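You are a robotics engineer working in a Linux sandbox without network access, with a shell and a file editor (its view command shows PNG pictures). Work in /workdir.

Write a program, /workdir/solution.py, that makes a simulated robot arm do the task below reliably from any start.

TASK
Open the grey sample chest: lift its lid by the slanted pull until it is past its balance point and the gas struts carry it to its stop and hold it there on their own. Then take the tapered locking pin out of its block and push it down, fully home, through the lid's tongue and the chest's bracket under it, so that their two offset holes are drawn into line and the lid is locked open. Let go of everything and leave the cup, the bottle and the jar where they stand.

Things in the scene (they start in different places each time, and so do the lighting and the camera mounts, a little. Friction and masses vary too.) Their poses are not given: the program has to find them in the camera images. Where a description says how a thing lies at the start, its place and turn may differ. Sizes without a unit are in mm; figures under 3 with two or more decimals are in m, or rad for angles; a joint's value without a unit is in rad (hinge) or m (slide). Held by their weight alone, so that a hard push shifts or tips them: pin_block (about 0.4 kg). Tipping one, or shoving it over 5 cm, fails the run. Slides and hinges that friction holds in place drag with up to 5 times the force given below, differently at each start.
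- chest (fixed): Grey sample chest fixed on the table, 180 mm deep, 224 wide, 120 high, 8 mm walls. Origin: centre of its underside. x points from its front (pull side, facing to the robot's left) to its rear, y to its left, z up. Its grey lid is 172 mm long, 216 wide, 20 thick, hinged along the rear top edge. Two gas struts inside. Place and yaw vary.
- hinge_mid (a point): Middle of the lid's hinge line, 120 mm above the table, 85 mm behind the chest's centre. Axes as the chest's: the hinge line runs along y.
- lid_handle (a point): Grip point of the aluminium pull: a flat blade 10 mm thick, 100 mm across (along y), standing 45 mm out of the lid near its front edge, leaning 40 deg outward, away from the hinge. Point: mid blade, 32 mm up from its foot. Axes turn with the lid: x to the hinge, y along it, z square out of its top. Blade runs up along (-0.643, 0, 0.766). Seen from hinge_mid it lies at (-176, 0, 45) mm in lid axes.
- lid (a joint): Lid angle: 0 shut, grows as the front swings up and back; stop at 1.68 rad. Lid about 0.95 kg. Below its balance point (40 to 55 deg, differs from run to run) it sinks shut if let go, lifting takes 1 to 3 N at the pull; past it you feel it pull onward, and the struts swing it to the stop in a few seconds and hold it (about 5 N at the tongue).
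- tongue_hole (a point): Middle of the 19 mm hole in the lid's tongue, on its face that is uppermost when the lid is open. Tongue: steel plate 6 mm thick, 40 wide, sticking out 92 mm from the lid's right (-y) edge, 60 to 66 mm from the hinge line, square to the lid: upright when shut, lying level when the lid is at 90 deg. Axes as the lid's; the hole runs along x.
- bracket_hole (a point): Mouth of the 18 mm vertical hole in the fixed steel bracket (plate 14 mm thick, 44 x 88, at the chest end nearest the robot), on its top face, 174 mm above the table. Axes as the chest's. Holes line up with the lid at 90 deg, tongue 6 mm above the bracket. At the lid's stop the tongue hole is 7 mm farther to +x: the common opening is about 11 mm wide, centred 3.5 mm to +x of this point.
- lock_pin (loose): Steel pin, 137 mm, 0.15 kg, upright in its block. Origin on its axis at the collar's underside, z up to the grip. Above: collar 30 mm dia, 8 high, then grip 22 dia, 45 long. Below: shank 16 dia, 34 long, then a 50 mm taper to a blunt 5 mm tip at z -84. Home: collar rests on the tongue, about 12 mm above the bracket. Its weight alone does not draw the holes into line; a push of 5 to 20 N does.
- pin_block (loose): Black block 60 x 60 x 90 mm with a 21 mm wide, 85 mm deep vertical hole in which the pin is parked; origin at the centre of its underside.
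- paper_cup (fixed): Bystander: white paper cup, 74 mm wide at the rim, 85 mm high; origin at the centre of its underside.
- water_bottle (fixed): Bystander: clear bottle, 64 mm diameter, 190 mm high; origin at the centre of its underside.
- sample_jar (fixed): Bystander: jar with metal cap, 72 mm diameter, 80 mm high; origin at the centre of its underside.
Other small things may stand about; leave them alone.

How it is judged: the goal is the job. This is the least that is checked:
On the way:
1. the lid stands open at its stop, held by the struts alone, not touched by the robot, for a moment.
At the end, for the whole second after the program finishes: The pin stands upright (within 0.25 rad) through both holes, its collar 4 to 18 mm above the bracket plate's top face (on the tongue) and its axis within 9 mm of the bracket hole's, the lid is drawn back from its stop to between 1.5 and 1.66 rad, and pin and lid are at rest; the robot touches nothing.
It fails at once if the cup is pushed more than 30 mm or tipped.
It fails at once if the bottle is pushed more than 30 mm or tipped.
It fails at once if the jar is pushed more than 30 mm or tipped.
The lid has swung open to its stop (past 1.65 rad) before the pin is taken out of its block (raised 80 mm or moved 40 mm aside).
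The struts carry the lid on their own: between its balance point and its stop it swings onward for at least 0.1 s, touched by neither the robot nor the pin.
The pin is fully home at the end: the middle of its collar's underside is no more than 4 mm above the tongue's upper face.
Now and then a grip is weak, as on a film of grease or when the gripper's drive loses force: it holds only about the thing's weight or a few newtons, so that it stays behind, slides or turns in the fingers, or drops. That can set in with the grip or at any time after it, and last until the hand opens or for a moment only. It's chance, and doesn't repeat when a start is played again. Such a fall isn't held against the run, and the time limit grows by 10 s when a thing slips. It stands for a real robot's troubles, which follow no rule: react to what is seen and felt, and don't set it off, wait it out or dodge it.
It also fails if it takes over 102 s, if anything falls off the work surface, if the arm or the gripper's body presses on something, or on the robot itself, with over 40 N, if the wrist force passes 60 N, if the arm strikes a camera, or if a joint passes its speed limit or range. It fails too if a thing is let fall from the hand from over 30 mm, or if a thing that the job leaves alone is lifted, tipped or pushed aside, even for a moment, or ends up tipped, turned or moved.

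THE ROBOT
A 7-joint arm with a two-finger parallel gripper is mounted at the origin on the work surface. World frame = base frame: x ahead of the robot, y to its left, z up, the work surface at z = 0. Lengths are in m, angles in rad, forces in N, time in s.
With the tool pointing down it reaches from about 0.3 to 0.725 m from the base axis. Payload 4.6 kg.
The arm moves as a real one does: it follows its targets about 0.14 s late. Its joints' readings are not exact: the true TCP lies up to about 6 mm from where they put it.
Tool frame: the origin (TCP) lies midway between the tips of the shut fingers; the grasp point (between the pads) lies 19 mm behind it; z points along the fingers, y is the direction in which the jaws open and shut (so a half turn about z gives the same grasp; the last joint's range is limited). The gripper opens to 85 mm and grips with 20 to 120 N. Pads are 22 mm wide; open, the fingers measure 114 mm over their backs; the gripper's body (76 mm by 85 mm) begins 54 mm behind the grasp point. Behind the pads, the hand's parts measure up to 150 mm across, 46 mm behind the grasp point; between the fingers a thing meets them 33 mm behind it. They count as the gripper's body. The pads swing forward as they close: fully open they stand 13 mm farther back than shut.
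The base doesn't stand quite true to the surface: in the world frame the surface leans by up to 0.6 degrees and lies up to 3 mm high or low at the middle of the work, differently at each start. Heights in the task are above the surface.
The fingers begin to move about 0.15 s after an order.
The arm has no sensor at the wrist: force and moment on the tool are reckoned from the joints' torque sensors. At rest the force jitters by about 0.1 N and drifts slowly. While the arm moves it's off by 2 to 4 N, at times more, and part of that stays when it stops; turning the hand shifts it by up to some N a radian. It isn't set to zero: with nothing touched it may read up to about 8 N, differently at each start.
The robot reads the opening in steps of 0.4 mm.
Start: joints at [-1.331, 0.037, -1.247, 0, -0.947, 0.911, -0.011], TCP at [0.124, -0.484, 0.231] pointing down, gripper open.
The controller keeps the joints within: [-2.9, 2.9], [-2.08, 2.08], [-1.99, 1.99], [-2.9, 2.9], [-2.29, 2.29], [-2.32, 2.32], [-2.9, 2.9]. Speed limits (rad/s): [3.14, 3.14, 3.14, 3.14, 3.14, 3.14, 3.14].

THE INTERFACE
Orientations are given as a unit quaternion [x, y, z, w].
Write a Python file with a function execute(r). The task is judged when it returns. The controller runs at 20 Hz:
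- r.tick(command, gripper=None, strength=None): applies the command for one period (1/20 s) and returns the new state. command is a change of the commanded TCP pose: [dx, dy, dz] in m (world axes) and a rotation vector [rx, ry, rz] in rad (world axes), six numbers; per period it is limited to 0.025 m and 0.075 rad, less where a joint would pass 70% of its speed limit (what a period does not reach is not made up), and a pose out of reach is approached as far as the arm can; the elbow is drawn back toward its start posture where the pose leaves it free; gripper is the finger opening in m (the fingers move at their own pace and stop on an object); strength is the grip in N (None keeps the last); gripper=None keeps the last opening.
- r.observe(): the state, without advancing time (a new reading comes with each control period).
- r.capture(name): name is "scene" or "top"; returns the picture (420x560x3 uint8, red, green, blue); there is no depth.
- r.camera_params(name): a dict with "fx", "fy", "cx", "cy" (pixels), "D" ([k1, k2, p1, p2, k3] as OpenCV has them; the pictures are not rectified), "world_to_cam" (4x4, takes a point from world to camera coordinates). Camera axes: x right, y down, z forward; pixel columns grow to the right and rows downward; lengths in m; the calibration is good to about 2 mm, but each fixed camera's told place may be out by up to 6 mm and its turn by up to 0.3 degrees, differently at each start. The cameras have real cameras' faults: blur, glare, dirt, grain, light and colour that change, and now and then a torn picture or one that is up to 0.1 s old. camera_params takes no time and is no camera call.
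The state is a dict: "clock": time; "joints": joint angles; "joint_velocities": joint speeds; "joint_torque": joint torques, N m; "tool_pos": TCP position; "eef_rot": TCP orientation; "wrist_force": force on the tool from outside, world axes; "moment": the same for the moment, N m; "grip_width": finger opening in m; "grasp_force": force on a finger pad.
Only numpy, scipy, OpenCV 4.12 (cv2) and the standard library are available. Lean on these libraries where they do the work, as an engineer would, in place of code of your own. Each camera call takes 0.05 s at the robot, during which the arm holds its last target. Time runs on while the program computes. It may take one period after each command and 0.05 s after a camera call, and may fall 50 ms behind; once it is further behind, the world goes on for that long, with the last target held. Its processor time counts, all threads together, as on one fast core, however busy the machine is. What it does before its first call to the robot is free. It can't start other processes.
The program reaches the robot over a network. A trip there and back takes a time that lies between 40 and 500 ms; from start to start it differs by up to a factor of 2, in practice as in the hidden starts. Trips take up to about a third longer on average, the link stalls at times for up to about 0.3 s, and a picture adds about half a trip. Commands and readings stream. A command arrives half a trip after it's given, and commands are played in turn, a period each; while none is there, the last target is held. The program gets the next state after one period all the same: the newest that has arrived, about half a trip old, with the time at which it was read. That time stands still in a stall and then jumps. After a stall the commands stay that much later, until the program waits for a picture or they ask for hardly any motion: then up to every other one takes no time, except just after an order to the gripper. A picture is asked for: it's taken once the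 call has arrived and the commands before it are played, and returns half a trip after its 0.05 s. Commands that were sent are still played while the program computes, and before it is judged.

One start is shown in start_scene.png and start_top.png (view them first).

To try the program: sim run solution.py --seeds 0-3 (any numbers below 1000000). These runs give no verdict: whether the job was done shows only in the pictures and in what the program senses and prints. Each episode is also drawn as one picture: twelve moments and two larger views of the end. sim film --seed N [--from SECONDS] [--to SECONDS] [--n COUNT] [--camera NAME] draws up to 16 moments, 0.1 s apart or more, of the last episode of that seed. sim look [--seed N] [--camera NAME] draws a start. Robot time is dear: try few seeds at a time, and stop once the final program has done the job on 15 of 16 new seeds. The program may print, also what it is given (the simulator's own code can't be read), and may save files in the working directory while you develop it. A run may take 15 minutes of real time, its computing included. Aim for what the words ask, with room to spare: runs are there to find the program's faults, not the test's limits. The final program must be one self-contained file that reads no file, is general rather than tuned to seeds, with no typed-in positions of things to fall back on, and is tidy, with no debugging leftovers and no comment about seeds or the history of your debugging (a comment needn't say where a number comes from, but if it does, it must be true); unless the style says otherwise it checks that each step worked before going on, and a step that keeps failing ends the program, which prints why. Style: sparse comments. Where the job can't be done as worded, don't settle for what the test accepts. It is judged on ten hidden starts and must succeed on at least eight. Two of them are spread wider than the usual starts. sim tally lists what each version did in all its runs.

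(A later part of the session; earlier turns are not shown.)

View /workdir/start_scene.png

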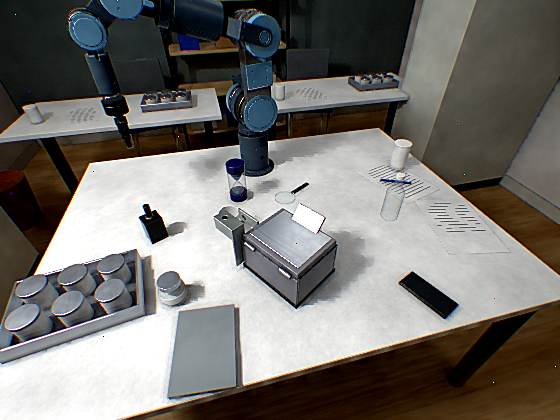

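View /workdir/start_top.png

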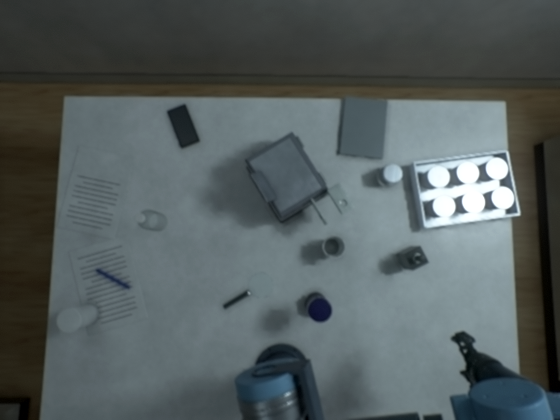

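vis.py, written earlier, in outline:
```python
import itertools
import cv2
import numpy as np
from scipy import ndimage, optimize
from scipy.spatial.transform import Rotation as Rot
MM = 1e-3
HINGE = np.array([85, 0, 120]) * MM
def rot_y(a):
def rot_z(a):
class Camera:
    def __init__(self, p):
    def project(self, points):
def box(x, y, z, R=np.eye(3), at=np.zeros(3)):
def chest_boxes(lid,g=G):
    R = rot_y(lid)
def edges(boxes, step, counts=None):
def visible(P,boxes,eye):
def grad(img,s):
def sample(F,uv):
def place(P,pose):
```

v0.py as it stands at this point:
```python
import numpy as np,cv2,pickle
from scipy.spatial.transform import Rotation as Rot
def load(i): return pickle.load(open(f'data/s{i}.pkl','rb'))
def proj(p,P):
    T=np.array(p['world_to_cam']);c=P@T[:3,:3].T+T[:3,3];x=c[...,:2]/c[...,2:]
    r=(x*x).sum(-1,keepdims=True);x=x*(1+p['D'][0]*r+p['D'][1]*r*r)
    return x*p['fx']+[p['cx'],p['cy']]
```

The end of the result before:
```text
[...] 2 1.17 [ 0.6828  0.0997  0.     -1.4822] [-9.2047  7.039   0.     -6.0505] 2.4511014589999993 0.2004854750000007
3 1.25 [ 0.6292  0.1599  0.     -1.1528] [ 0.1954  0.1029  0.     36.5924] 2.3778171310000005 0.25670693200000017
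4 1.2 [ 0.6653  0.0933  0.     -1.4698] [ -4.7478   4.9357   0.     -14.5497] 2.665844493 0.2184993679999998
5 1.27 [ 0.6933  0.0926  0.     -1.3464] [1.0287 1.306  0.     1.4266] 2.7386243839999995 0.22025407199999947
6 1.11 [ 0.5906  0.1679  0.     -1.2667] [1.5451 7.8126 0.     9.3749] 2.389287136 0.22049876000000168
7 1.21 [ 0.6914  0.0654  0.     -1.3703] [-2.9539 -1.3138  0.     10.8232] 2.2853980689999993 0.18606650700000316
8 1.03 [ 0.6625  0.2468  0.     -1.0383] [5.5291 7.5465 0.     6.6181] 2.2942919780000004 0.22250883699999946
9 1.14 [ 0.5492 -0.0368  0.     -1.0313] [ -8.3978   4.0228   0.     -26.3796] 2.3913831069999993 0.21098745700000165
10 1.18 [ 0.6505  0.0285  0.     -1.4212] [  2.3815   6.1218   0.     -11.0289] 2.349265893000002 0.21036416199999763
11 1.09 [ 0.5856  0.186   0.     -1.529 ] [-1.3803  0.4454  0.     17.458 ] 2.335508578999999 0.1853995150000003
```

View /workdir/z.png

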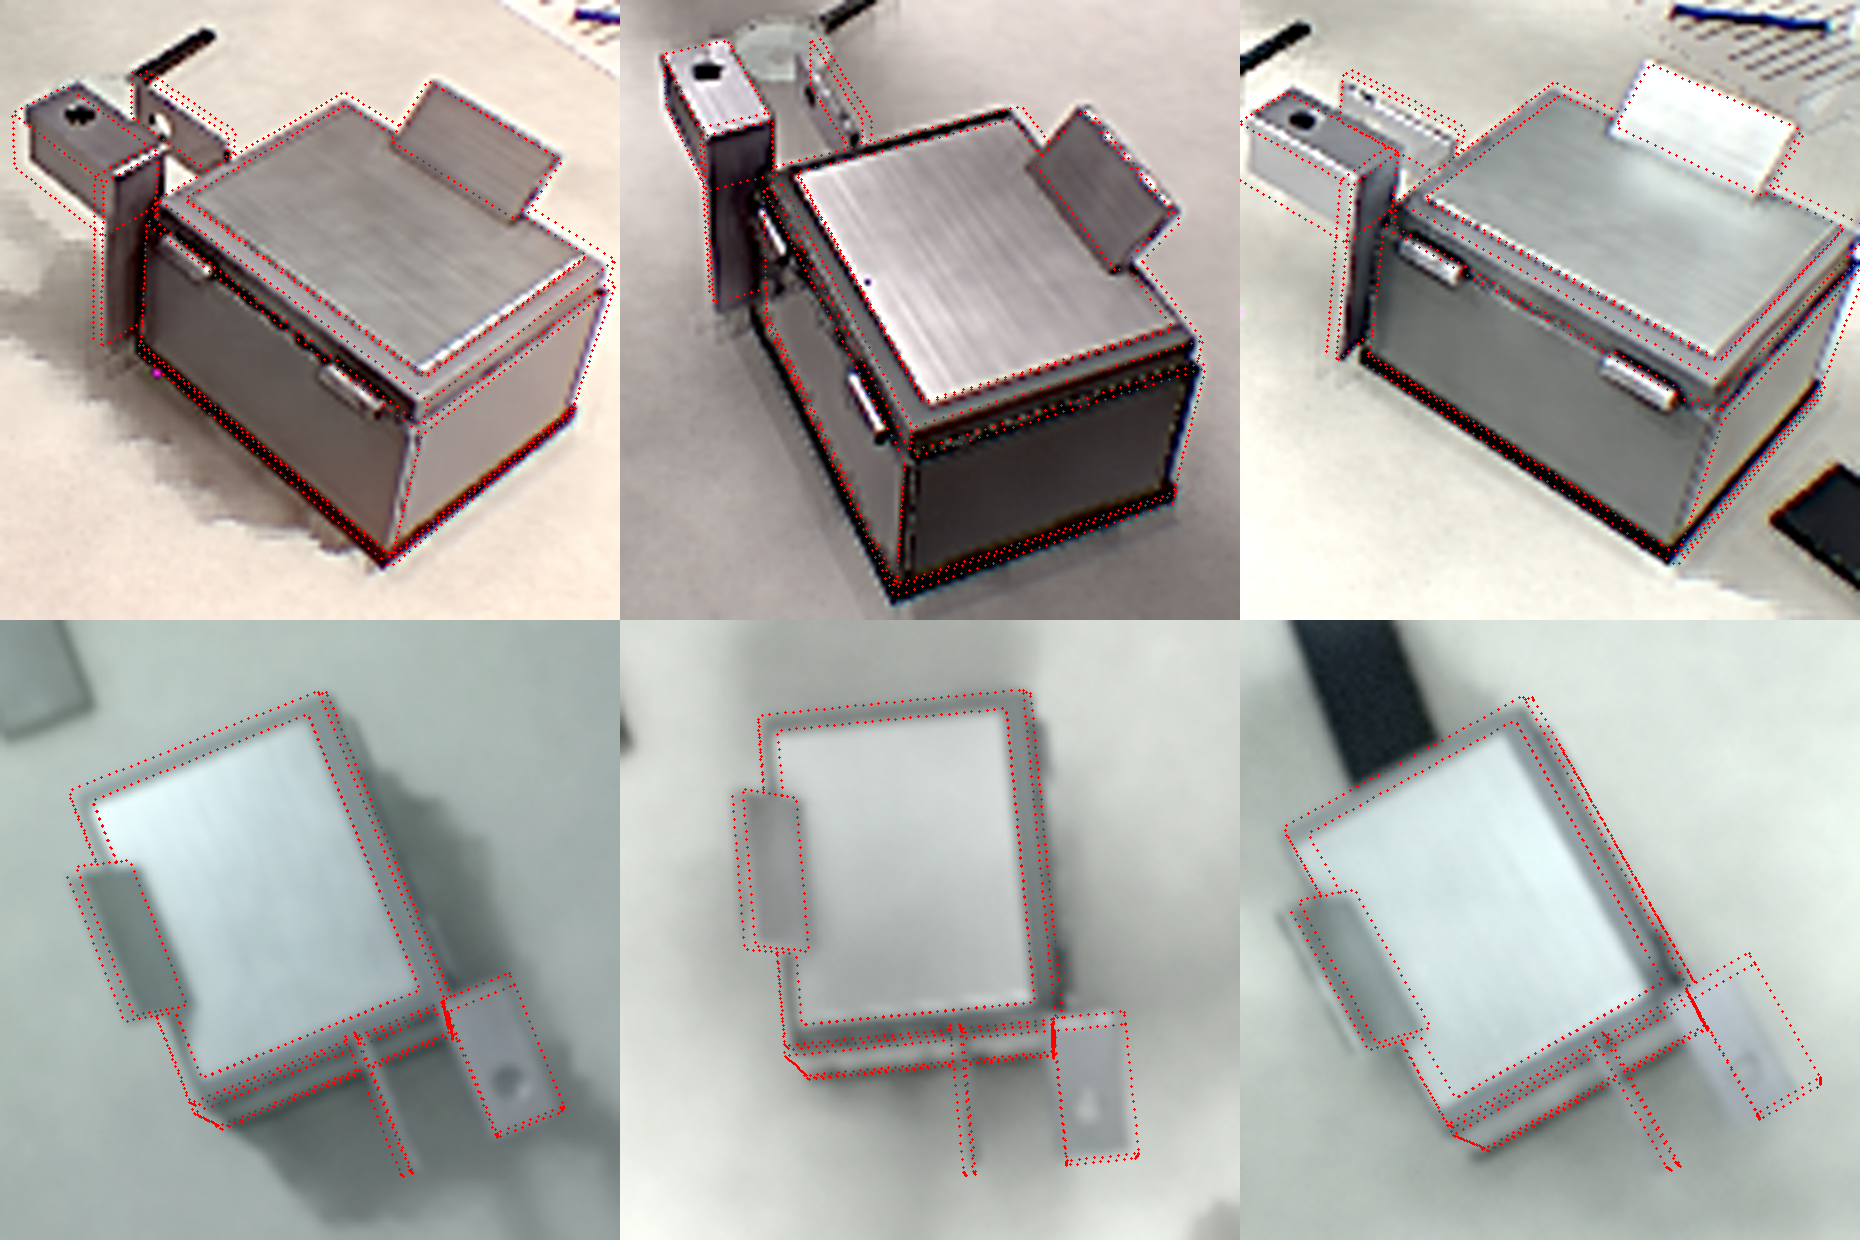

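```bash
cd /workdir; cat > t2.py <<'E'
from vis import *
from v0 import load,pickle
import time,sys
def box_faces(b):
    c,h,R=b;out=[]
    for a in range(3):
        for s in(-1,1):
            q=np.empty((4,3));q[:,a]=s;q[:,[(a+1)%3,(a+2)%3]]=[(-1,-1),(1,-1),(1,1),(-1,1)]
            out.append((q*h@R.T+c,s*R[:,a]))
    return out
def disc(c,r,R=np.eye(3)):
    a=np.linspace(0,2*np.pi,16,endpoint=False)
    return np.c_[r*np.cos(a),r*np.sin(a),0*a]@R.T+c,R[:,2]
G=dict(bx=100,by=-156,hx=100,hy=-175,tz=15,pull=45,px0=-160,px1=-12,py=96,pz=22,pl=2,ph=8,l0=-172,l1=0,webz=130,postz=30,ty=-200,ty0=-108,lz=20,postt=8,kx=92,kz=117,ky=70,kl=20)
def faces(g):
    R=np.eye(3)
    foot = HINGE + R @ np.array([-155.4, 0, 20.5]) * MM
    bx,by=g['bx'],g['by'];pl=g['pl']
    B=[box((-90-pl,90+pl),(-112-pl,112+pl),(0,g['ph'])),box((-90,90),(-112,112),(g['ph'],120)),
      box((-66,-60),(g['ty'],g['ty0']),(g['tz']-20,g['tz']+20),R,HINGE),
      box((g['l0'],g['l1']),(-108,108),(0,g['lz']),R,HINGE),
      box((g['px0'],g['px1']),(-g['py'],g['py']),(20,g['pz']),R,HINGE),
      box((-5,5),(-50,50),(0,g['pull']),R@rot_y(-np.radians(40)),foot),
      box((bx-22,bx+22),(by+44-g['postt'],by+44),(g['postz'],174)),
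      box((bx-22,bx+22),(by-44,by+44),(g['webz'],174))]
    F=[box_faces(b) for b in B]
    F[-2]=[F[-2][1]]; post=box_faces(B[-2])[3]; F[-1].pop(3)
    return sum(F,[])+[post,disc(np.array([g['hx'],g['hy'],174])*MM,.009)]
S=4
class Fit:
    def __init__(s,cam,img,F,pose,blur):
        s.cam=cam;s.blur=blur
        uv=cam.project(place(np.vstack([f[0] for f in F]),pose))
        s.o=uv.min(0).astype(int)-7;e=uv.max(0).astype(int)+8;s.w,s.h=e-s.o
        g=np.sqrt(img.astype(np.float32).mean(2)+5)
        s.y=s.band(g[s.o[1]:e[1],s.o[0]:e[0]],.7).ravel()
        s.cell=((np.arange(s.h*S)//S)[:,None]*s.w+np.arange(s.w*S)//S)
        s.wt=np.ones_like(s.y)
    def band(s,a,sig):
        a=cv2.GaussianBlur(a,(0,0),sig);return a-cv2.GaussianBlur(a,(0,0),1.5)
    def res(s,F,pose):
        lab=np.zeros((s.h*S,s.w*S),np.uint8);k=0;eye=(s.cam.eye-pose[:3])@rot_z(pose[3])
        for P,n in F:
            if (eye-P[0])@n>0:
                k+=1;uv=(s.cam.project(place(P,pose))-s.o+.5)*S-.5
                cv2.fillConvexPoly(lab,np.round(uv*16).astype(np.int32),k,8,4)
        A=np.bincount((s.cell*(k+1)+lab).ravel(),minlength=s.w*s.h*(k+1)).reshape(s.h,s.w,k+1)[...,1:].astype(np.float32)/S**2
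        A=s.band(A,s.blur).reshape(-1,k);Aw=A*s.wt[:,None]
        a=np.linalg.solve(Aw.T@A+.02*np.eye(k),Aw.T@s.y)
        return s.y-A@a.astype(np.float32)
    def fit(s,F,pose,it=6):
        D=np.diag([1.5*MM,1.5*MM,0,.012])[[0,1,3]]
        for i in range(it):
            r=s.res(F,pose);s.wt=(1/(1+(r/(2.5*r.std()))**2)).astype(np.float32)
            J=np.array([s.res(F,pose+d)-s.res(F,pose-d) for d in D]).T/2
            Jw=J*s.wt[:,None];st=-np.linalg.solve(Jw.T@J,Jw.T@r);pose=pose+1.3*st@D
        return pose
if __name__=='__main__':
  cv2.setNumThreads(1)
  np.set_printoptions(precision=2,suppress=True)
  poses=pickle.load(open('poses.pkl','rb'));fits=[]
  F=faces(G)
  for i in range(12):
    d=load(i)
    for n in('scene','top'):
        p=(poses[i]['top']+poses[i]['scene'])/2
        f=Fit(Camera(d['par'][n]),np.median(d[n],0),F,p,dict(scene=.7,top=1.2)[n]);t=time.process_time();f.pose=f.fit(F,p,10);fits.append(f)
  print(time.process_time()-t)
  for i in (0,1,6,7): print([ (b,round(float((setattr(fits[i],'blur',b),fits[i].res(F,fits[i].pose))[1].std()/fits[i].y.std()),3)) for b in(.4,.6,.8,1,1.2,1.4,1.7)]); fits[i].blur=(.7,1.2)[i%2]
  keys=[k for k in G if k[0]!='k']
  for it in range(7):
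    H=0;b=0;F=faces(G);Fs=[(faces({**G,k:G[k]+1}),faces({**G,k:G[k]-1})) for k in keys]
    for f in fits:
        r=f.res(F,f.pose);D=np.diag([1.5*MM,1.5*MM,0,.012])[[0,1,3]]
        J=np.array([f.res(a,f.pose)-f.res(c,f.pose) for a,c in Fs]).T/2
        Jp=np.array([f.res(F,f.pose+d)-f.res(F,f.pose-d) for d in D]).T/2
        J=J-Jp@np.linalg.lstsq(Jp,J,rcond=None)[0]
        Jw=J*f.wt[:,None]/r.var();H=H+Jw.T@J;b=b+Jw.T@r
    st=-np.linalg.solve(H+np.eye(len(keys)),b)
    for k,v in zip(keys,st):G[k]+=float(np.clip(1.4*v,-3,3))
    print({k:round(G[k],1) for k in keys})
    F=faces(G)
    for f in fits:f.pose=f.fit(F,f.pose,2)
  for i in range(12): print(i,(fits[2*i].pose-fits[2*i+1].pose)*1e3,[round(float(f.res(F,f.pose).std()/f.y.std()),2) for f in fits[2*i:2*i+2]])
  pickle.dump([f.pose for f in fits],open('poses2.pkl','wb'))
  ims=[]
  for i in (6,8,16,7,9,17):
    f=fits[i];r=f.res(F,f.pose);a=np.vstack([f.y.reshape(f.h,f.w),(f.y-r).reshape(f.h,f.w)])
    ims.append(cv2.resize(np.clip(128+a/f.y.std()*25,0,255).astype(np.uint8),(500,900),interpolation=cv2.INTER_CUBIC))
  cv2.imwrite('z.png',np.vstack([np.hstack(ims[:3]),np.hstack(ims[3:])]))
E
OMP_NUM_THREADS=1 python3 t2.py
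```

View /workdir/z.png

```text
0.3451780769999999
[(0.4, 0.864), (0.6, 0.819), (0.8, 0.8), (1, 0.803), (1.2, 0.819), (1.4, 0.84), (1.7, 0.874)]
[(0.4, 0.82), (0.6, 0.758), (0.8, 0.711), (1, 0.684), (1.2, 0.67), (1.4, 0.67), (1.7, 0.696)]
[(0.4, 0.82), (0.6, 0.779), (0.8, 0.76), (1, 0.757), (1.2, 0.766), (1.4, 0.784), (1.7, 0.82)]
[(0.4, 0.851), (0.6, 0.798), (0.8, 0.761), (1, 0.739), (1.2, 0.729), (1.4, 0.731), (1.7, 0.752)]
{'bx': 97.0, 'by': -155.8, 'hx': 97.0, 'hy': -173.0, 'tz': 16.7, 'pull': 47.7, 'px0': -163.0, 'px1': -15.0, 'py': 95.5, 'pz': 21.0, 'pl': 2.3, 'ph': 11.0, 'l0': -170.4, 'l1': -0.2, 'webz': 133.0, 'postz': 29.3, 'ty': -199.6, 'ty0': -105.0, 'lz': 18.9, 'postt': 10.3}
{'bx': 95.8, 'by': -155.6, 'hx': 95.4, 'hy': -171.8, 'tz': 17.3, 'pull': 49.3, 'px0': -165.2, 'px1': -17.1, 'py': 95.2, 'pz': 21.3, 'pl': 2.3, 'ph': 12.6, 'l0': -170.5, 'l1': -0.8, 'webz': 133.8, 'postz': 28.6, 'ty': -198.8, 'ty0': -102.8, 'lz': 18.9, 'postt': 10.4}
{'bx': 95.0, 'by': -155.7, 'hx': 94.7, 'hy': -171.4, 'tz': 17.5, 'pull': 49.9, 'px0': -166.1, 'px1': -18.2, 'py': 94.9, 'pz': 21.7, 'pl': 2.2, 'ph': 12.8, 'l0': -170.6, 'l1': -1.2, 'webz': 133.1, 'postz': 27.4, 'ty': -197.9, 'ty0': -101.6, 'lz': 19.2, 'postt': 9.7}
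{'bx': 94.9, 'by': -155.5, 'hx': 94.8, 'hy': -171.1, 'tz': 16.7, 'pull': 50.1, 'px0': -166.3, 'px1': -18.9, 'py': 94.9, 'pz': 21.7, 'pl': 2.2, 'ph': 12.7, 'l0': -170.5, 'l1': -1.3, 'webz': 132.9, 'postz': 25.9, 'ty': -197.6, 'ty0': -101.4, 'lz': 19.3, 'postt': 8.4}
{'bx': 94.9, 'by': -155.5, 'hx': 94.8, 'hy': -171.1, 'tz': 15.2, 'pull': 50.1, 'px0': -166.3, 'px1': -19.2, 'py': 95.0, 'pz': 21.8, 'pl': 2.2, 'ph': 12.6, 'l0': -170.5, 'l1': -1.3, 'webz': 132.8, 'postz': 24.3, 'ty': -197.5, 'ty0': -101.6, 'lz': 19.1, 'postt': 5.7}
{'bx': 94.9, 'by': -155.4, 'hx': 94.9, 'hy': -171.1, 'tz': 13.6, 'pull': 50.1, 'px0': -166.3, 'px1': -19.3, 'py': 94.9, 'pz': 21.8, 'pl': 2.3, 'ph': 12.4, 'l0': -170.5, 'l1': -1.4, 'webz': 132.6, 'postz': 23.1, 'ty': -197.8, 'ty0': -102.1, 'lz': 19.1, 'postt': 5.1}
{'bx': 95.0, 'by': -155.4, 'hx': 95.0, 'hy': -171.1, 'tz': 11.9, 'pull': 50.0, 'px0': -166.3, 'px1': -19.3, 'py': 94.9, 'pz': 21.9, 'pl': 2.3, 'ph': 12.1, 'l0': -170.7, 'l1': -1.3, 'webz': 132.7, 'postz': 22.5, 'ty': -198.3, 'ty0': -101.6, 'lz': 19.0, 'postt': 4.7}
0 [-17.79   3.9    0.    10.17] [0.59, 0.56]
1 [ 9.94 -9.41  0.    4.9 ] [0.64, 0.74]
2 [-6.69  2.17  0.    5.14] [0.57, 0.63]
3 [3.06 2.78 0.   6.16] [0.69, 0.58]
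4 [-3.96  4.05  0.    4.71] [0.61, 0.5]
5 [ 2.89 -0.6   0.    9.35] [0.57, 0.51]
6 [1.58 3.65 0.   2.99] [0.61, 0.61]
7 [-3.17  4.68  0.   -2.5 ] [0.49, 0.43]
8 [8.24 0.94 0.   3.44] [0.72, 0.71]
9 [-9.41  0.31  0.    8.56] [0.68, 0.72]
10 [1.57 6.21 0.   1.93] [0.6, 0.53]
11 [ 7.46 -4.21  0.    1.24] [0.7, 0.51]
```

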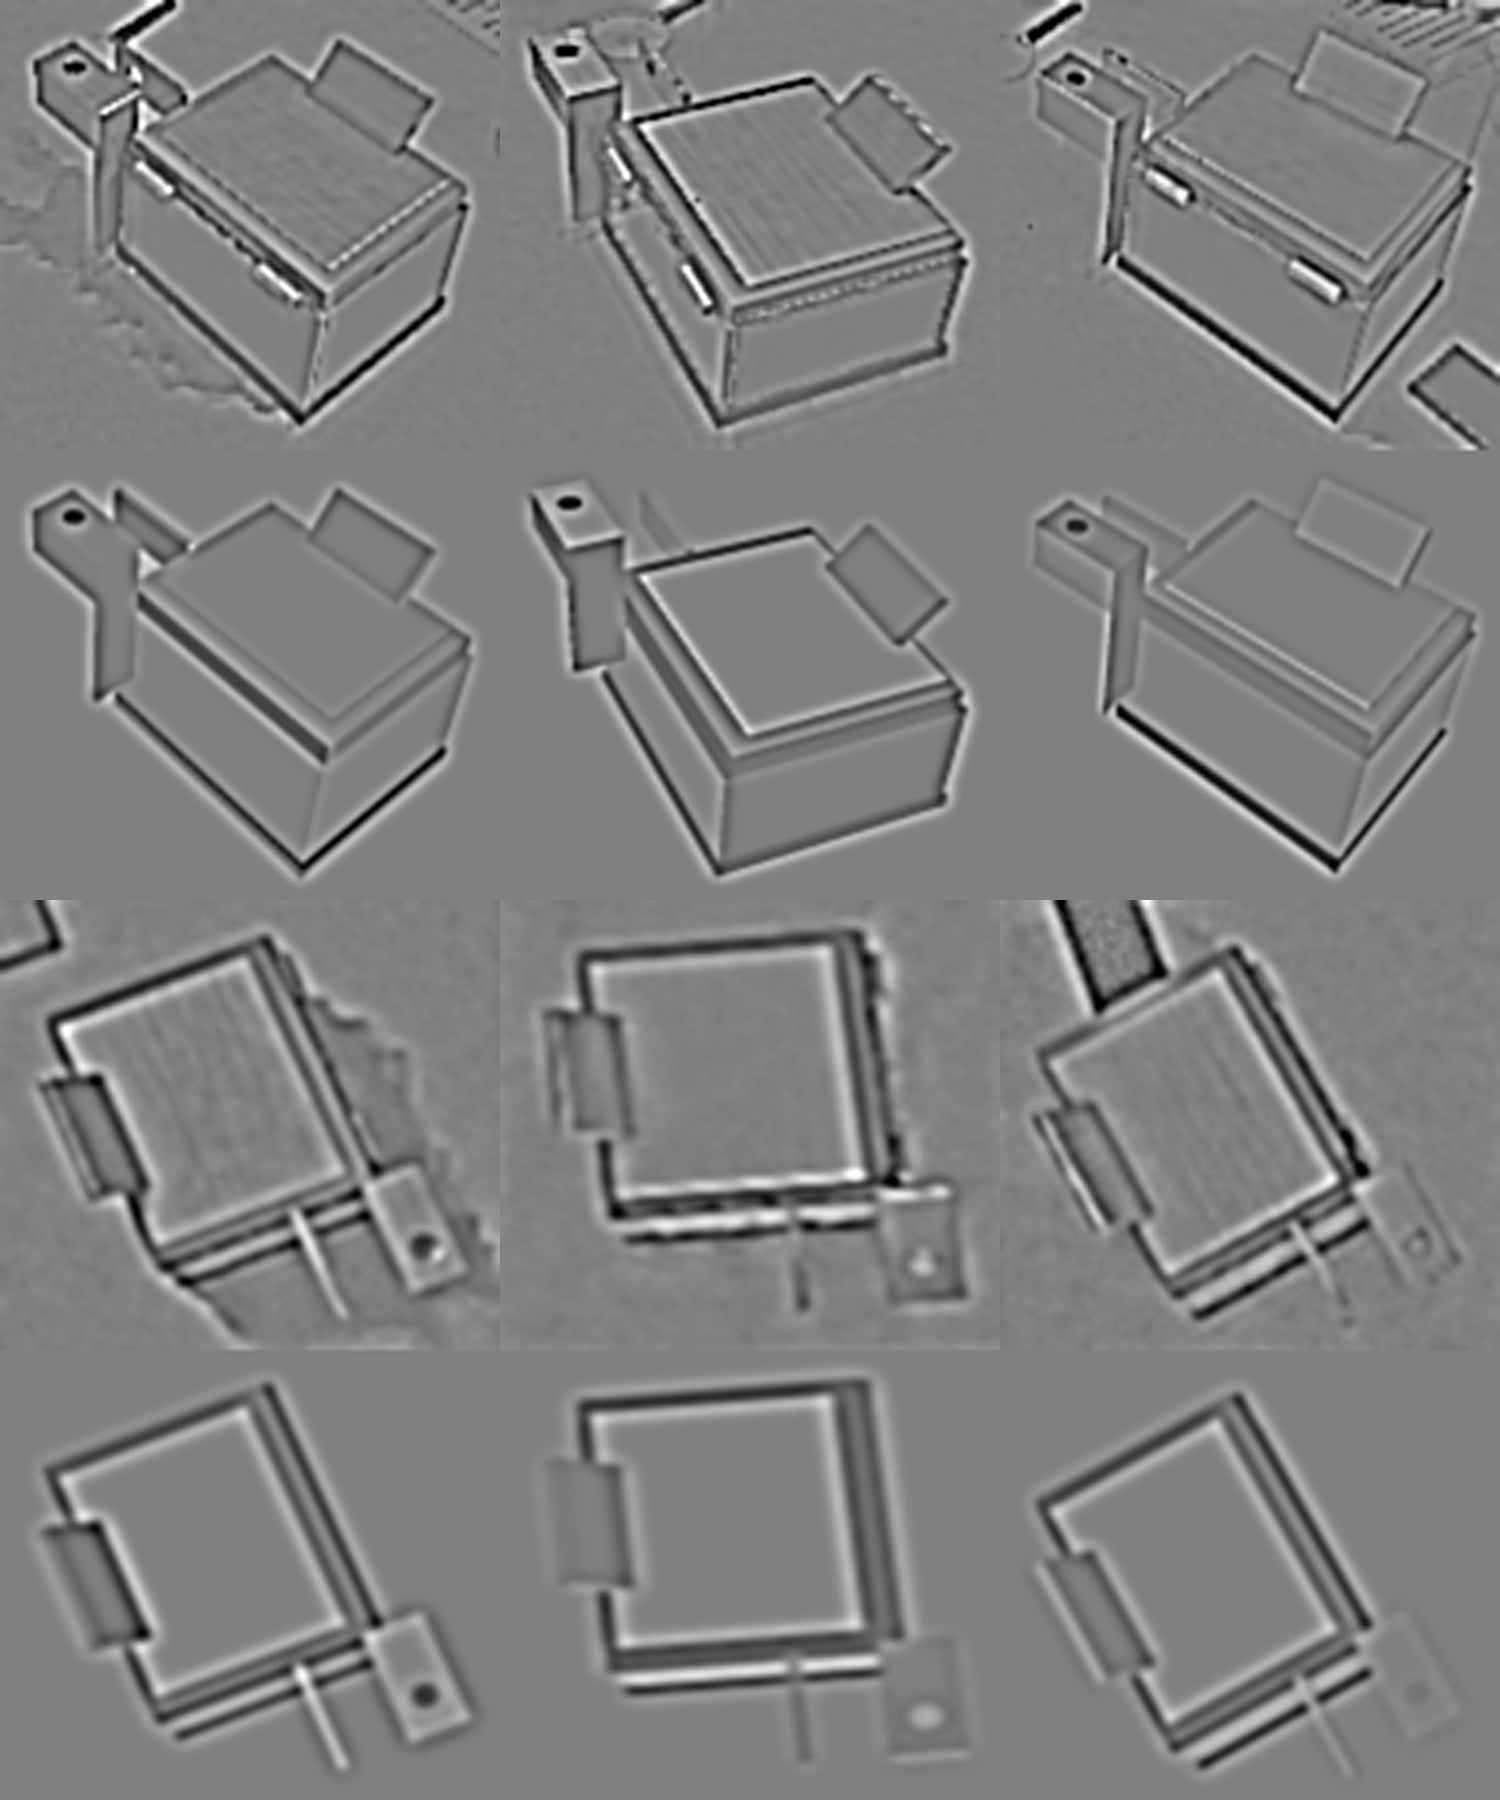

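```bash
cd /workdir; cat > p_vis.py <<'E'
"""Open the sample chest by its pull and lock the lid open with the tapered pin."""
import itertools

import cv2
import numpy as np
from scipy import ndimage, optimize
from scipy.spatial.transform import Rotation

MM = 1e-3
TICK = 0.05
X, Y, Z = np.eye(3)

# Chest frame.
HINGE = np.array([85, 0, 120]) * MM
BRACKET_HOLE = np.array([95, -171.5, 174]) * MM
# Lid frame, from the hinge.
PULL_FOOT = np.array([-155.4, 0, 20.5]) * MM
PULL_LEAN = np.radians(40)
LID_STOP = 1.68
BLOCK_TOP = 90 * MM
PIN_TIP = 84 * MM


class Failure(Exception):
    pass


def rot(vector):
    return Rotation.from_rotvec(vector).as_matrix()


def rotvec(matrix):
    return Rotation.from_matrix(matrix).as_rotvec()


def unit(v):
    return v / np.linalg.norm(v)


class Pose:
    def __init__(self, p=np.zeros(3), R=np.eye(3)):
        self.p, self.R = np.array(p, float), R

    def __call__(self, points):
        return points @ self.R.T + self.p

    def __mul__(self, other):
        return Pose(self(other.p), self.R @ other.R)

    def local(self, points):
        return (points - self.p) @ self.R

    def moved(self, shift, turn=np.zeros(3)):
        return Pose(self.p + shift, rot(turn) @ self.R)


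# ---------------------------------------------------------------- shapes
# A model is a list of faces (corners, outward normal, shade), in painting order.
# Faces with the same shade are taken to be equally bright.

def box(name, x, y, z, pose=Pose()):
    span = np.array([x, y, z]) * MM
    faces = []
    for axis, side in itertools.product(range(3), (0, 1)):
        pick = np.full((4, 3), side)
        pick[:, [(axis + 1) % 3, (axis + 2) % 3]] = [(0, 0), (1, 0), (1, 1), (0, 1)]
        faces.append((pose(span[range(3), pick]), pose.R[:, axis] * (2 * side - 1), (name, axis, side)))
    return faces


def ring(diameter, z):
    a = np.linspace(0, 2 * np.pi, 12, endpoint=False)
    return np.c_[diameter / 2 * np.cos(a), diameter / 2 * np.sin(a), np.full(12, z)] * MM


def cone(name, d0, z0, d1, z1):
    low, high = ring(d0, z0), ring(d1, z1)
    faces = [(low, -Z, name), (high, Z, (name, "top"))]
    for i in range(12):
        quad = np.array([low[i - 1], low[i], high[i], high[i - 1]])
        faces.append((quad, unit(np.cross(quad[1] - quad[0], quad[3] - quad[0])), name))
    return faces


def lid_pose(angle):
    return Pose(HINGE, rot(angle * Y))


def pull_pose(angle):
    """Origin at the blade's foot, z along the blade, x square to it."""
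    return lid_pose(angle) * Pose(PULL_FOOT, rot(-PULL_LEAN * Y))


def chest_model(angle=0.0):
    lid = lid_pose(angle)
    body = box("plinth", (-92, 92), (-114, 114), (0, 12)) + box("body", (-90, 90), (-112, 112), (12, 120))
    tongue = box("tongue", (-66, -60), (-199, -104), (-10, 30), lid)
    cover = (box("lid", (-171, -1), (-108, 108), (0, 19), lid)
             + box("panel", (-166, -19), (-95, 95), (20, 22), lid)
             + box("pull", (-5, 5), (-50, 50), (0, 50), pull_pose(angle)))
    bracket = (box("bracket", (73, 117), (-117, -112), (22, 133))
               + box("bracket", (73, 117), (-200, -112), (133, 174))
               + [(ring(18, 0) + BRACKET_HOLE, Z, "hole")])
    return body + (tongue + cover + bracket if angle < 1 else bracket + tongue + cover)


PIN_HEAD = cone("collar", 30, 0, 30, 8) + cone("grip", 22, 8, 22, 53)
PIN_STEM = cone("stem", 5, -84, 16, -34) + cone("stem", 16, -34, 16, 0)
PARKED_PIN = box("block", (-30, 30), (-30, 30), (-90, 0)) + PIN_HEAD


# ---------------------------------------------------------------- vision

class Camera:
    def __init__(self, params, blur):
        T = np.array(params["world_to_cam"], float)
        self.pose = Pose(-T[:3, :3].T @ T[:3, 3], T[:3, :3].T)
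        self.focal = np.array([params["fx"], params["fy"]])
        self.centre = np.array([params["cx"], params["cy"]])
        self.k1, self.k2 = params["D"][:2]
        self.blur = blur

    def project(self, points):
        c = self.pose.local(points)
        x, y = c[..., 0] / c[..., 2], c[..., 1] / c[..., 2]
        r2 = x * x + y * y
        scale = 1 + r2 * (self.k1 + self.k2 * r2)
        return np.stack([x * scale, y * scale], -1) * self.focal + self.centre

    def across(self, point):
        """Two unit vectors square to the line of sight."""
        ray = unit(point - self.pose.p)
        right = unit(np.cross(self.pose.R[:, 1], ray))
        return np.array([right, np.cross(ray, right)])


def grey(pictures):
    return np.sqrt(np.median(pictures, 0).mean(2) + 5).astype(np.float32)


def lookup(image, pixels):
    return cv2.remap(image, pixels.astype(np.float32), None, cv2.INTER_LINEAR)


def edge_directions(image):
    gx, gy = (ndimage.gaussian_filter(image, 1.2, order=o) for o in ((0, 1), (1, 0)))
    field = np.dstack([gx * gx - gy * gy, 2 * gx * gy]) / (gx * gx + gy * gy + 0.01)[..., None]
    return cv2.GaussianBlur(field, (0, 0), 1.0)


def paint(camera, model, pose, corner, size, scale):
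    """Label image of the model's shades; 0 is the background."""
    labels = np.zeros((size[1] * scale, size[0] * scale), np.uint8)
    eye = pose.local(camera.pose.p)
    front = [face for face in model if (eye - face[0][0]) @ face[1] > 0]
    pixels = camera.project(pose(np.vstack([face[0] for face in front])))
    pixels = np.round(((pixels - corner + 0.5) * scale - 0.5) * 16).astype(np.int32)
    shades, start = {}, 0
    for corners, _, shade in front:
        label = shades.setdefault(shade, len(shades) + 1)
        cv2.fillConvexPoly(labels, pixels[start:start + len(corners)], label, cv2.LINE_8, 4)
        start += len(corners)
    return labels, len(shades)


def window(camera, model, pose, margin):
    pixels = camera.project(pose(np.vstack([face[0] for face in model])))
    corner = np.floor(pixels.min(0)).astype(int) - margin
    return corner, np.ceil(pixels.max(0)).astype(int) + margin - corner


def outline(camera, model, pose, count):
    """Points on the model's visible edges, as offsets from its origin, and their directions in the picture."""
    corner, size = window(camera, model, pose, 2)
    labels, _ = paint(camera, model, pose, corner, size, 2)
    eye = pose.local(camera.pose.p)
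    ends = np.vstack([np.stack([c, np.roll(c, 1, 0)], 1) for c, n, _ in model if (eye - c[0]) @ n > 0])
    along = np.diff(camera.project(pose(ends)), axis=1)[:, 0]
    length = np.linalg.norm(along, axis=1)
    at = np.linspace(0, length.sum(), 2 * count, endpoint=False)
    edge = np.searchsorted(length.cumsum(), at, "right")
    share = ((length.cumsum()[edge] - at) / length[edge])[:, None]
    points = pose(ends[edge, 0] * share + ends[edge, 1] * (1 - share))
    normal = along[edge, ::-1] * [1, -1] / length[edge, None]
    pixels = (camera.project(points) - corner + 0.5) * 2 - 0.5
    a, b = (labels[tuple(np.round(pixels + s * normal).astype(int).T[::-1])] for s in (-1.5, 1.5))
    nx, ny = normal[a != b].T
    return points[a != b] - pose.p, np.c_[nx * nx - ny * ny, 2 * nx * ny]


def edge_score(camera, field, model, pose, places, count=60):
    """How well the picture's edges agree with the model when its origin is put at each of the places."""
    points, directions = outline(camera, model, pose, count)
    found = lookup(field, camera.project(places[:, None] + points))
    return found.reshape(len(places), -1) @ directions.ravel() / len(points)


class Match:
    """Compares a picture with a rendering of a model whose faces' brightnesses are fitted."""
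    SCALE = 4

    def __init__(self, camera, image, model, pose, margin=7):
        self.camera, self.model = camera, model
        self.corner, self.size = window(camera, model, pose, margin)
        patch = cv2.getRectSubPix(image, tuple(map(int, self.size)), tuple(self.corner + (self.size - 1) / 2))
        self.seen = self.band(patch, 0.7).ravel()
        self.weight = np.ones_like(self.seen)
        cols, rows = (np.arange(n * self.SCALE) // self.SCALE for n in self.size)
        self.cell = rows[:, None] * self.size[0] + cols

    @staticmethod
    def band(image, sigma):
        image = cv2.GaussianBlur(image, (0, 0), sigma)
        return image - cv2.GaussianBlur(image, (0, 0), 1.5)

    def residual(self, pose):
        labels, n = paint(self.camera, self.model, pose, self.corner, self.size, self.SCALE)
        cover = np.bincount((self.cell * (n + 1) + labels).ravel(), minlength=self.seen.size * (n + 1))
        cover = cover.reshape(*self.size[::-1], -1)[..., 1:].astype(np.float32) / self.SCALE ** 2
        basis = self.band(cover, self.camera.blur).reshape(-1, n)
        weighted = basis.T * self.weight
        shade = np.linalg.solve(weighted @ basis + 0.02 * np.eye(n, dtype=np.float32), weighted @ self.seen)
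        return self.seen - basis @ shade

    def refine(self, pose, freedoms, rounds=12):
        """Robust Gauss-Newton; each freedom is a small step (shift, turn)."""
        for _ in range(rounds):
            error = self.residual(pose)
            self.weight = 1 / (1 + (error / (2.5 * error.std() + 1e-6)) ** 2)
            J = np.array([self.residual(pose.moved(*d)) - self.residual(pose.moved(*-d)) for d in freedoms]) / 2
            step = -np.linalg.lstsq(J * self.weight @ J.T, J * self.weight @ error, rcond=1e-4)[0]
            pose = pose.moved(*np.tensordot(np.clip(1.5 * step, -2, 2), freedoms, 1))
            if np.abs(step).max() < 0.04:
                break
        return pose, 1 - self.residual(pose).var() / (self.seen.var() + 1e-9)


def freedoms(shifts=(), turns=(), angle=0.012):
    return np.array([(1.5 * MM * s, 0 * s) for s in shifts] + [(0 * t, angle * t) for t in turns])


def grid(xs, ys, z, step):
    return np.stack(np.meshgrid(np.arange(*xs, step), np.arange(*ys, step), [z]), -1).reshape(-1, 3)


def find_standing(cameras, images, model, places, yaws, turn_step, least):
    """Pose of a thing that stands on the table, as each camera sees it."""
    fields = [edge_directions(image) for image in images]

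    def search(views, places, yaws, middle):
        scores = [sum(edge_score(cameras[v], fields[v], model, Pose(middle, rot(yaw * Z)), places) for v in views)
                  for yaw in yaws]
        i, j = np.unravel_index(np.argmax(scores), np.shape(scores))
        return places[j], yaws[i], scores[i][j] / len(views)

    place, yaw, score = search((0, 1), places, yaws, places.mean(0))
    poses, fits = [], []
    for view, camera in enumerate(cameras):
        near = place + grid((-0.018, 0.019), (-0.018, 0.019), 0, 0.003)
        p, a, _ = search((view,), near, yaw + (yaws[1] - yaws[0]) * np.linspace(-1, 1, 7), place)
        pose = Pose(p, rot(a * Z))
        pose, fit = Match(camera, images[view], model, pose).refine(pose, freedoms((X, Y), (Z,), turn_step))
        poses.append(pose)
        fits.append(fit)
    print("   found", score, fits) #DBG
    return poses if score > least else None
E
cat > t3.py <<'E'
from p_vis import *
from v0 import load
import time
np.set_printoptions(precision=3,suppress=True)
for i in range(12):
    d=load(i);cams=[Camera(d['par']['scene'],.85),Camera(d['par']['top'],1.25)];im=[grey(d[n][:3]) for n in('scene','top')]
    t=time.process_time()
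    c=find_standing(cams,im,chest_model(),grid((.4,.85),(-.2,.45),0,.012),np.radians(np.arange(-125,-20,6)),.012,0)
    t1=time.process_time()
    pl=grid((.25,.8),(-.65,.2),BLOCK_TOP,.008);pl=pl[np.linalg.norm(pl-c[0].p,axis=1)>.2]
    b=find_standing(cams,im,PARKED_PIN,pl,np.radians(np.arange(0,90,15)),.04,0)
    print(i,c[1].p,(c[0](BRACKET_HOLE)-c[1](BRACKET_HOLE))*1e3,b[1].p,(b[0].p-b[1].p)*1e3,np.degrees([rotvec(x.R)[2] for x in b]),round(t1-t,1),round(time.process_time()-t1,1))
E
OMP_NUM_THREADS=1 python3 t3.py
```

```text
   found 0.4645779962725037 [np.float32(0.6133071), np.float32(0.6698751)]
   found 0.4262095908727026 [np.float32(0.74834883), np.float32(0.8518678)]
0 [0.593 0.152 0.   ] [-16.618   1.9    -0.   ] [ 0.564 -0.27   0.09 ] [-13.034  -3.16    0.   ] [18.817 20.083] 1.6 0.9
   found 0.5138239271761336 [np.float32(0.57770044), np.float32(0.44901866)]
   found 0.33246976777934967 [np.float32(0.6685811), np.float32(0.6417471)]
1 [0.631 0.26  0.   ] [10.99  -9.349  0.   ] [ 0.4   -0.227  0.09 ] [10.344 -9.981  0.   ] [ 0.326 -0.852] 1.1 0.9
   found 0.5452337175143505 [np.float32(0.63772064), np.float32(0.59365946)]
   found 0.4617800839227906 [np.float32(0.47316325), np.float32(0.7847689)]
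2 [0.687 0.096 0.   ] [-5.854  1.962 -0.   ] [ 0.442 -0.234  0.09 ] [-1.282  2.143  0.   ] [69.651 68.622] 0.8 0.6
   found 0.5918620733562108 [np.float32(0.53237754), np.float32(0.65897787)]
   found 0.4578131105997648 [np.float32(0.62314975), np.float32(0.6780561)]
3 [0.627 0.152 0.   ] [5.159 2.32  0.   ] [ 0.517 -0.383  0.09 ] [7.245 4.393 0.   ] [41.995 44.867] 0.8 0.8
   found 0.579490638457055 [np.float32(0.60116696), np.float32(0.74806833)]
   found 0.44367779886232284 [np.float32(0.76922995), np.float32(0.6514552)]
4 [0.666 0.084 0.   ] [-3.195  3.11   0.   ] [ 0.537 -0.246  0.09 ] [-4.847 -2.944  0.   ] [78.812 77.423] 0.8 0.7
   found 0.5803141464891594 [np.float32(0.63604844), np.float32(0.7217898)]
   found 0.3832247380258258 [np.float32(0.66373146), np.float32(0.66765827)]
5 [0.693 0.086 0.   ] [ 3.989 -1.507  0.   ] [ 0.447 -0.421  0.09 ] [ 7.897 -6.406  0.   ] [37.468 38.284] 0.8 0.8
   found 0.5383737999222229 [np.float32(0.6011007), np.float32(0.6104704)]
   found 0.4227768941536809 [np.float32(0.735443), np.float32(0.6880386)]
6 [0.588 0.158 0.   ] [1.684 3.705 0.   ] [ 0.525 -0.317  0.09 ] [1.612 1.485 0.   ] [71.446 68.879] 1.3 0.9
   found 0.6197426045843204 [np.float32(0.74371314), np.float32(0.8190237)]
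   found 0.41557552706915163 [np.float32(0.7485274), np.float32(0.7098522)]
7 [0.691 0.06  0.   ] [-3.161  5.041  0.   ] [ 0.486 -0.32   0.09 ] [-1.135  2.169  0.   ] [13.828 13.633] 1.0 0.8
   found 0.497500087219069 [np.float32(0.47778702), np.float32(0.5000739)]
   found 0.3505559858589775 [np.float32(0.44735676), np.float32(0.60271144)]
8 [0.654 0.242 0.   ] [9.21  0.139 0.   ] [ 0.557 -0.365  0.09 ] [7.757 1.251 0.   ] [-2.79  -6.476] 1.1 1.3
   found 0.5501407991448362 [np.float32(0.52540815), np.float32(0.4627862)]
   found 0.429592792862298 [np.float32(0.60448015), np.float32(0.6991602)]
9 [ 0.558 -0.043  0.   ] [-7.513  0.145  0.   ] [ 0.549 -0.318  0.09 ] [-7.45  -0.592  0.   ] [44.496 48.257] 1.6 1.1
   found 0.5692333162282328 [np.float32(0.6089424), np.float32(0.70660317)]
   found 0.45191798092025504 [np.float32(0.674008), np.float32(0.7196015)]
10 [0.647 0.016 0.   ] [1.772 6.08  0.   ] [ 0.441 -0.28   0.09 ] [2.818 2.645 0.   ] [34.143 35.076] 1.3 1.1
   found 0.5244547867179308 [np.float32(0.48622912), np.float32(0.7440564)]
   found 0.3673280547789488 [np.float32(0.6040284), np.float32(0.6730797)]
11 [0.575 0.186 0.   ] [ 7.463 -3.952 -0.   ] [ 0.413 -0.415  0.09 ] [ 5.613 -3.976  0.   ] [72.668 68.06 ] 1.4 1.1
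```

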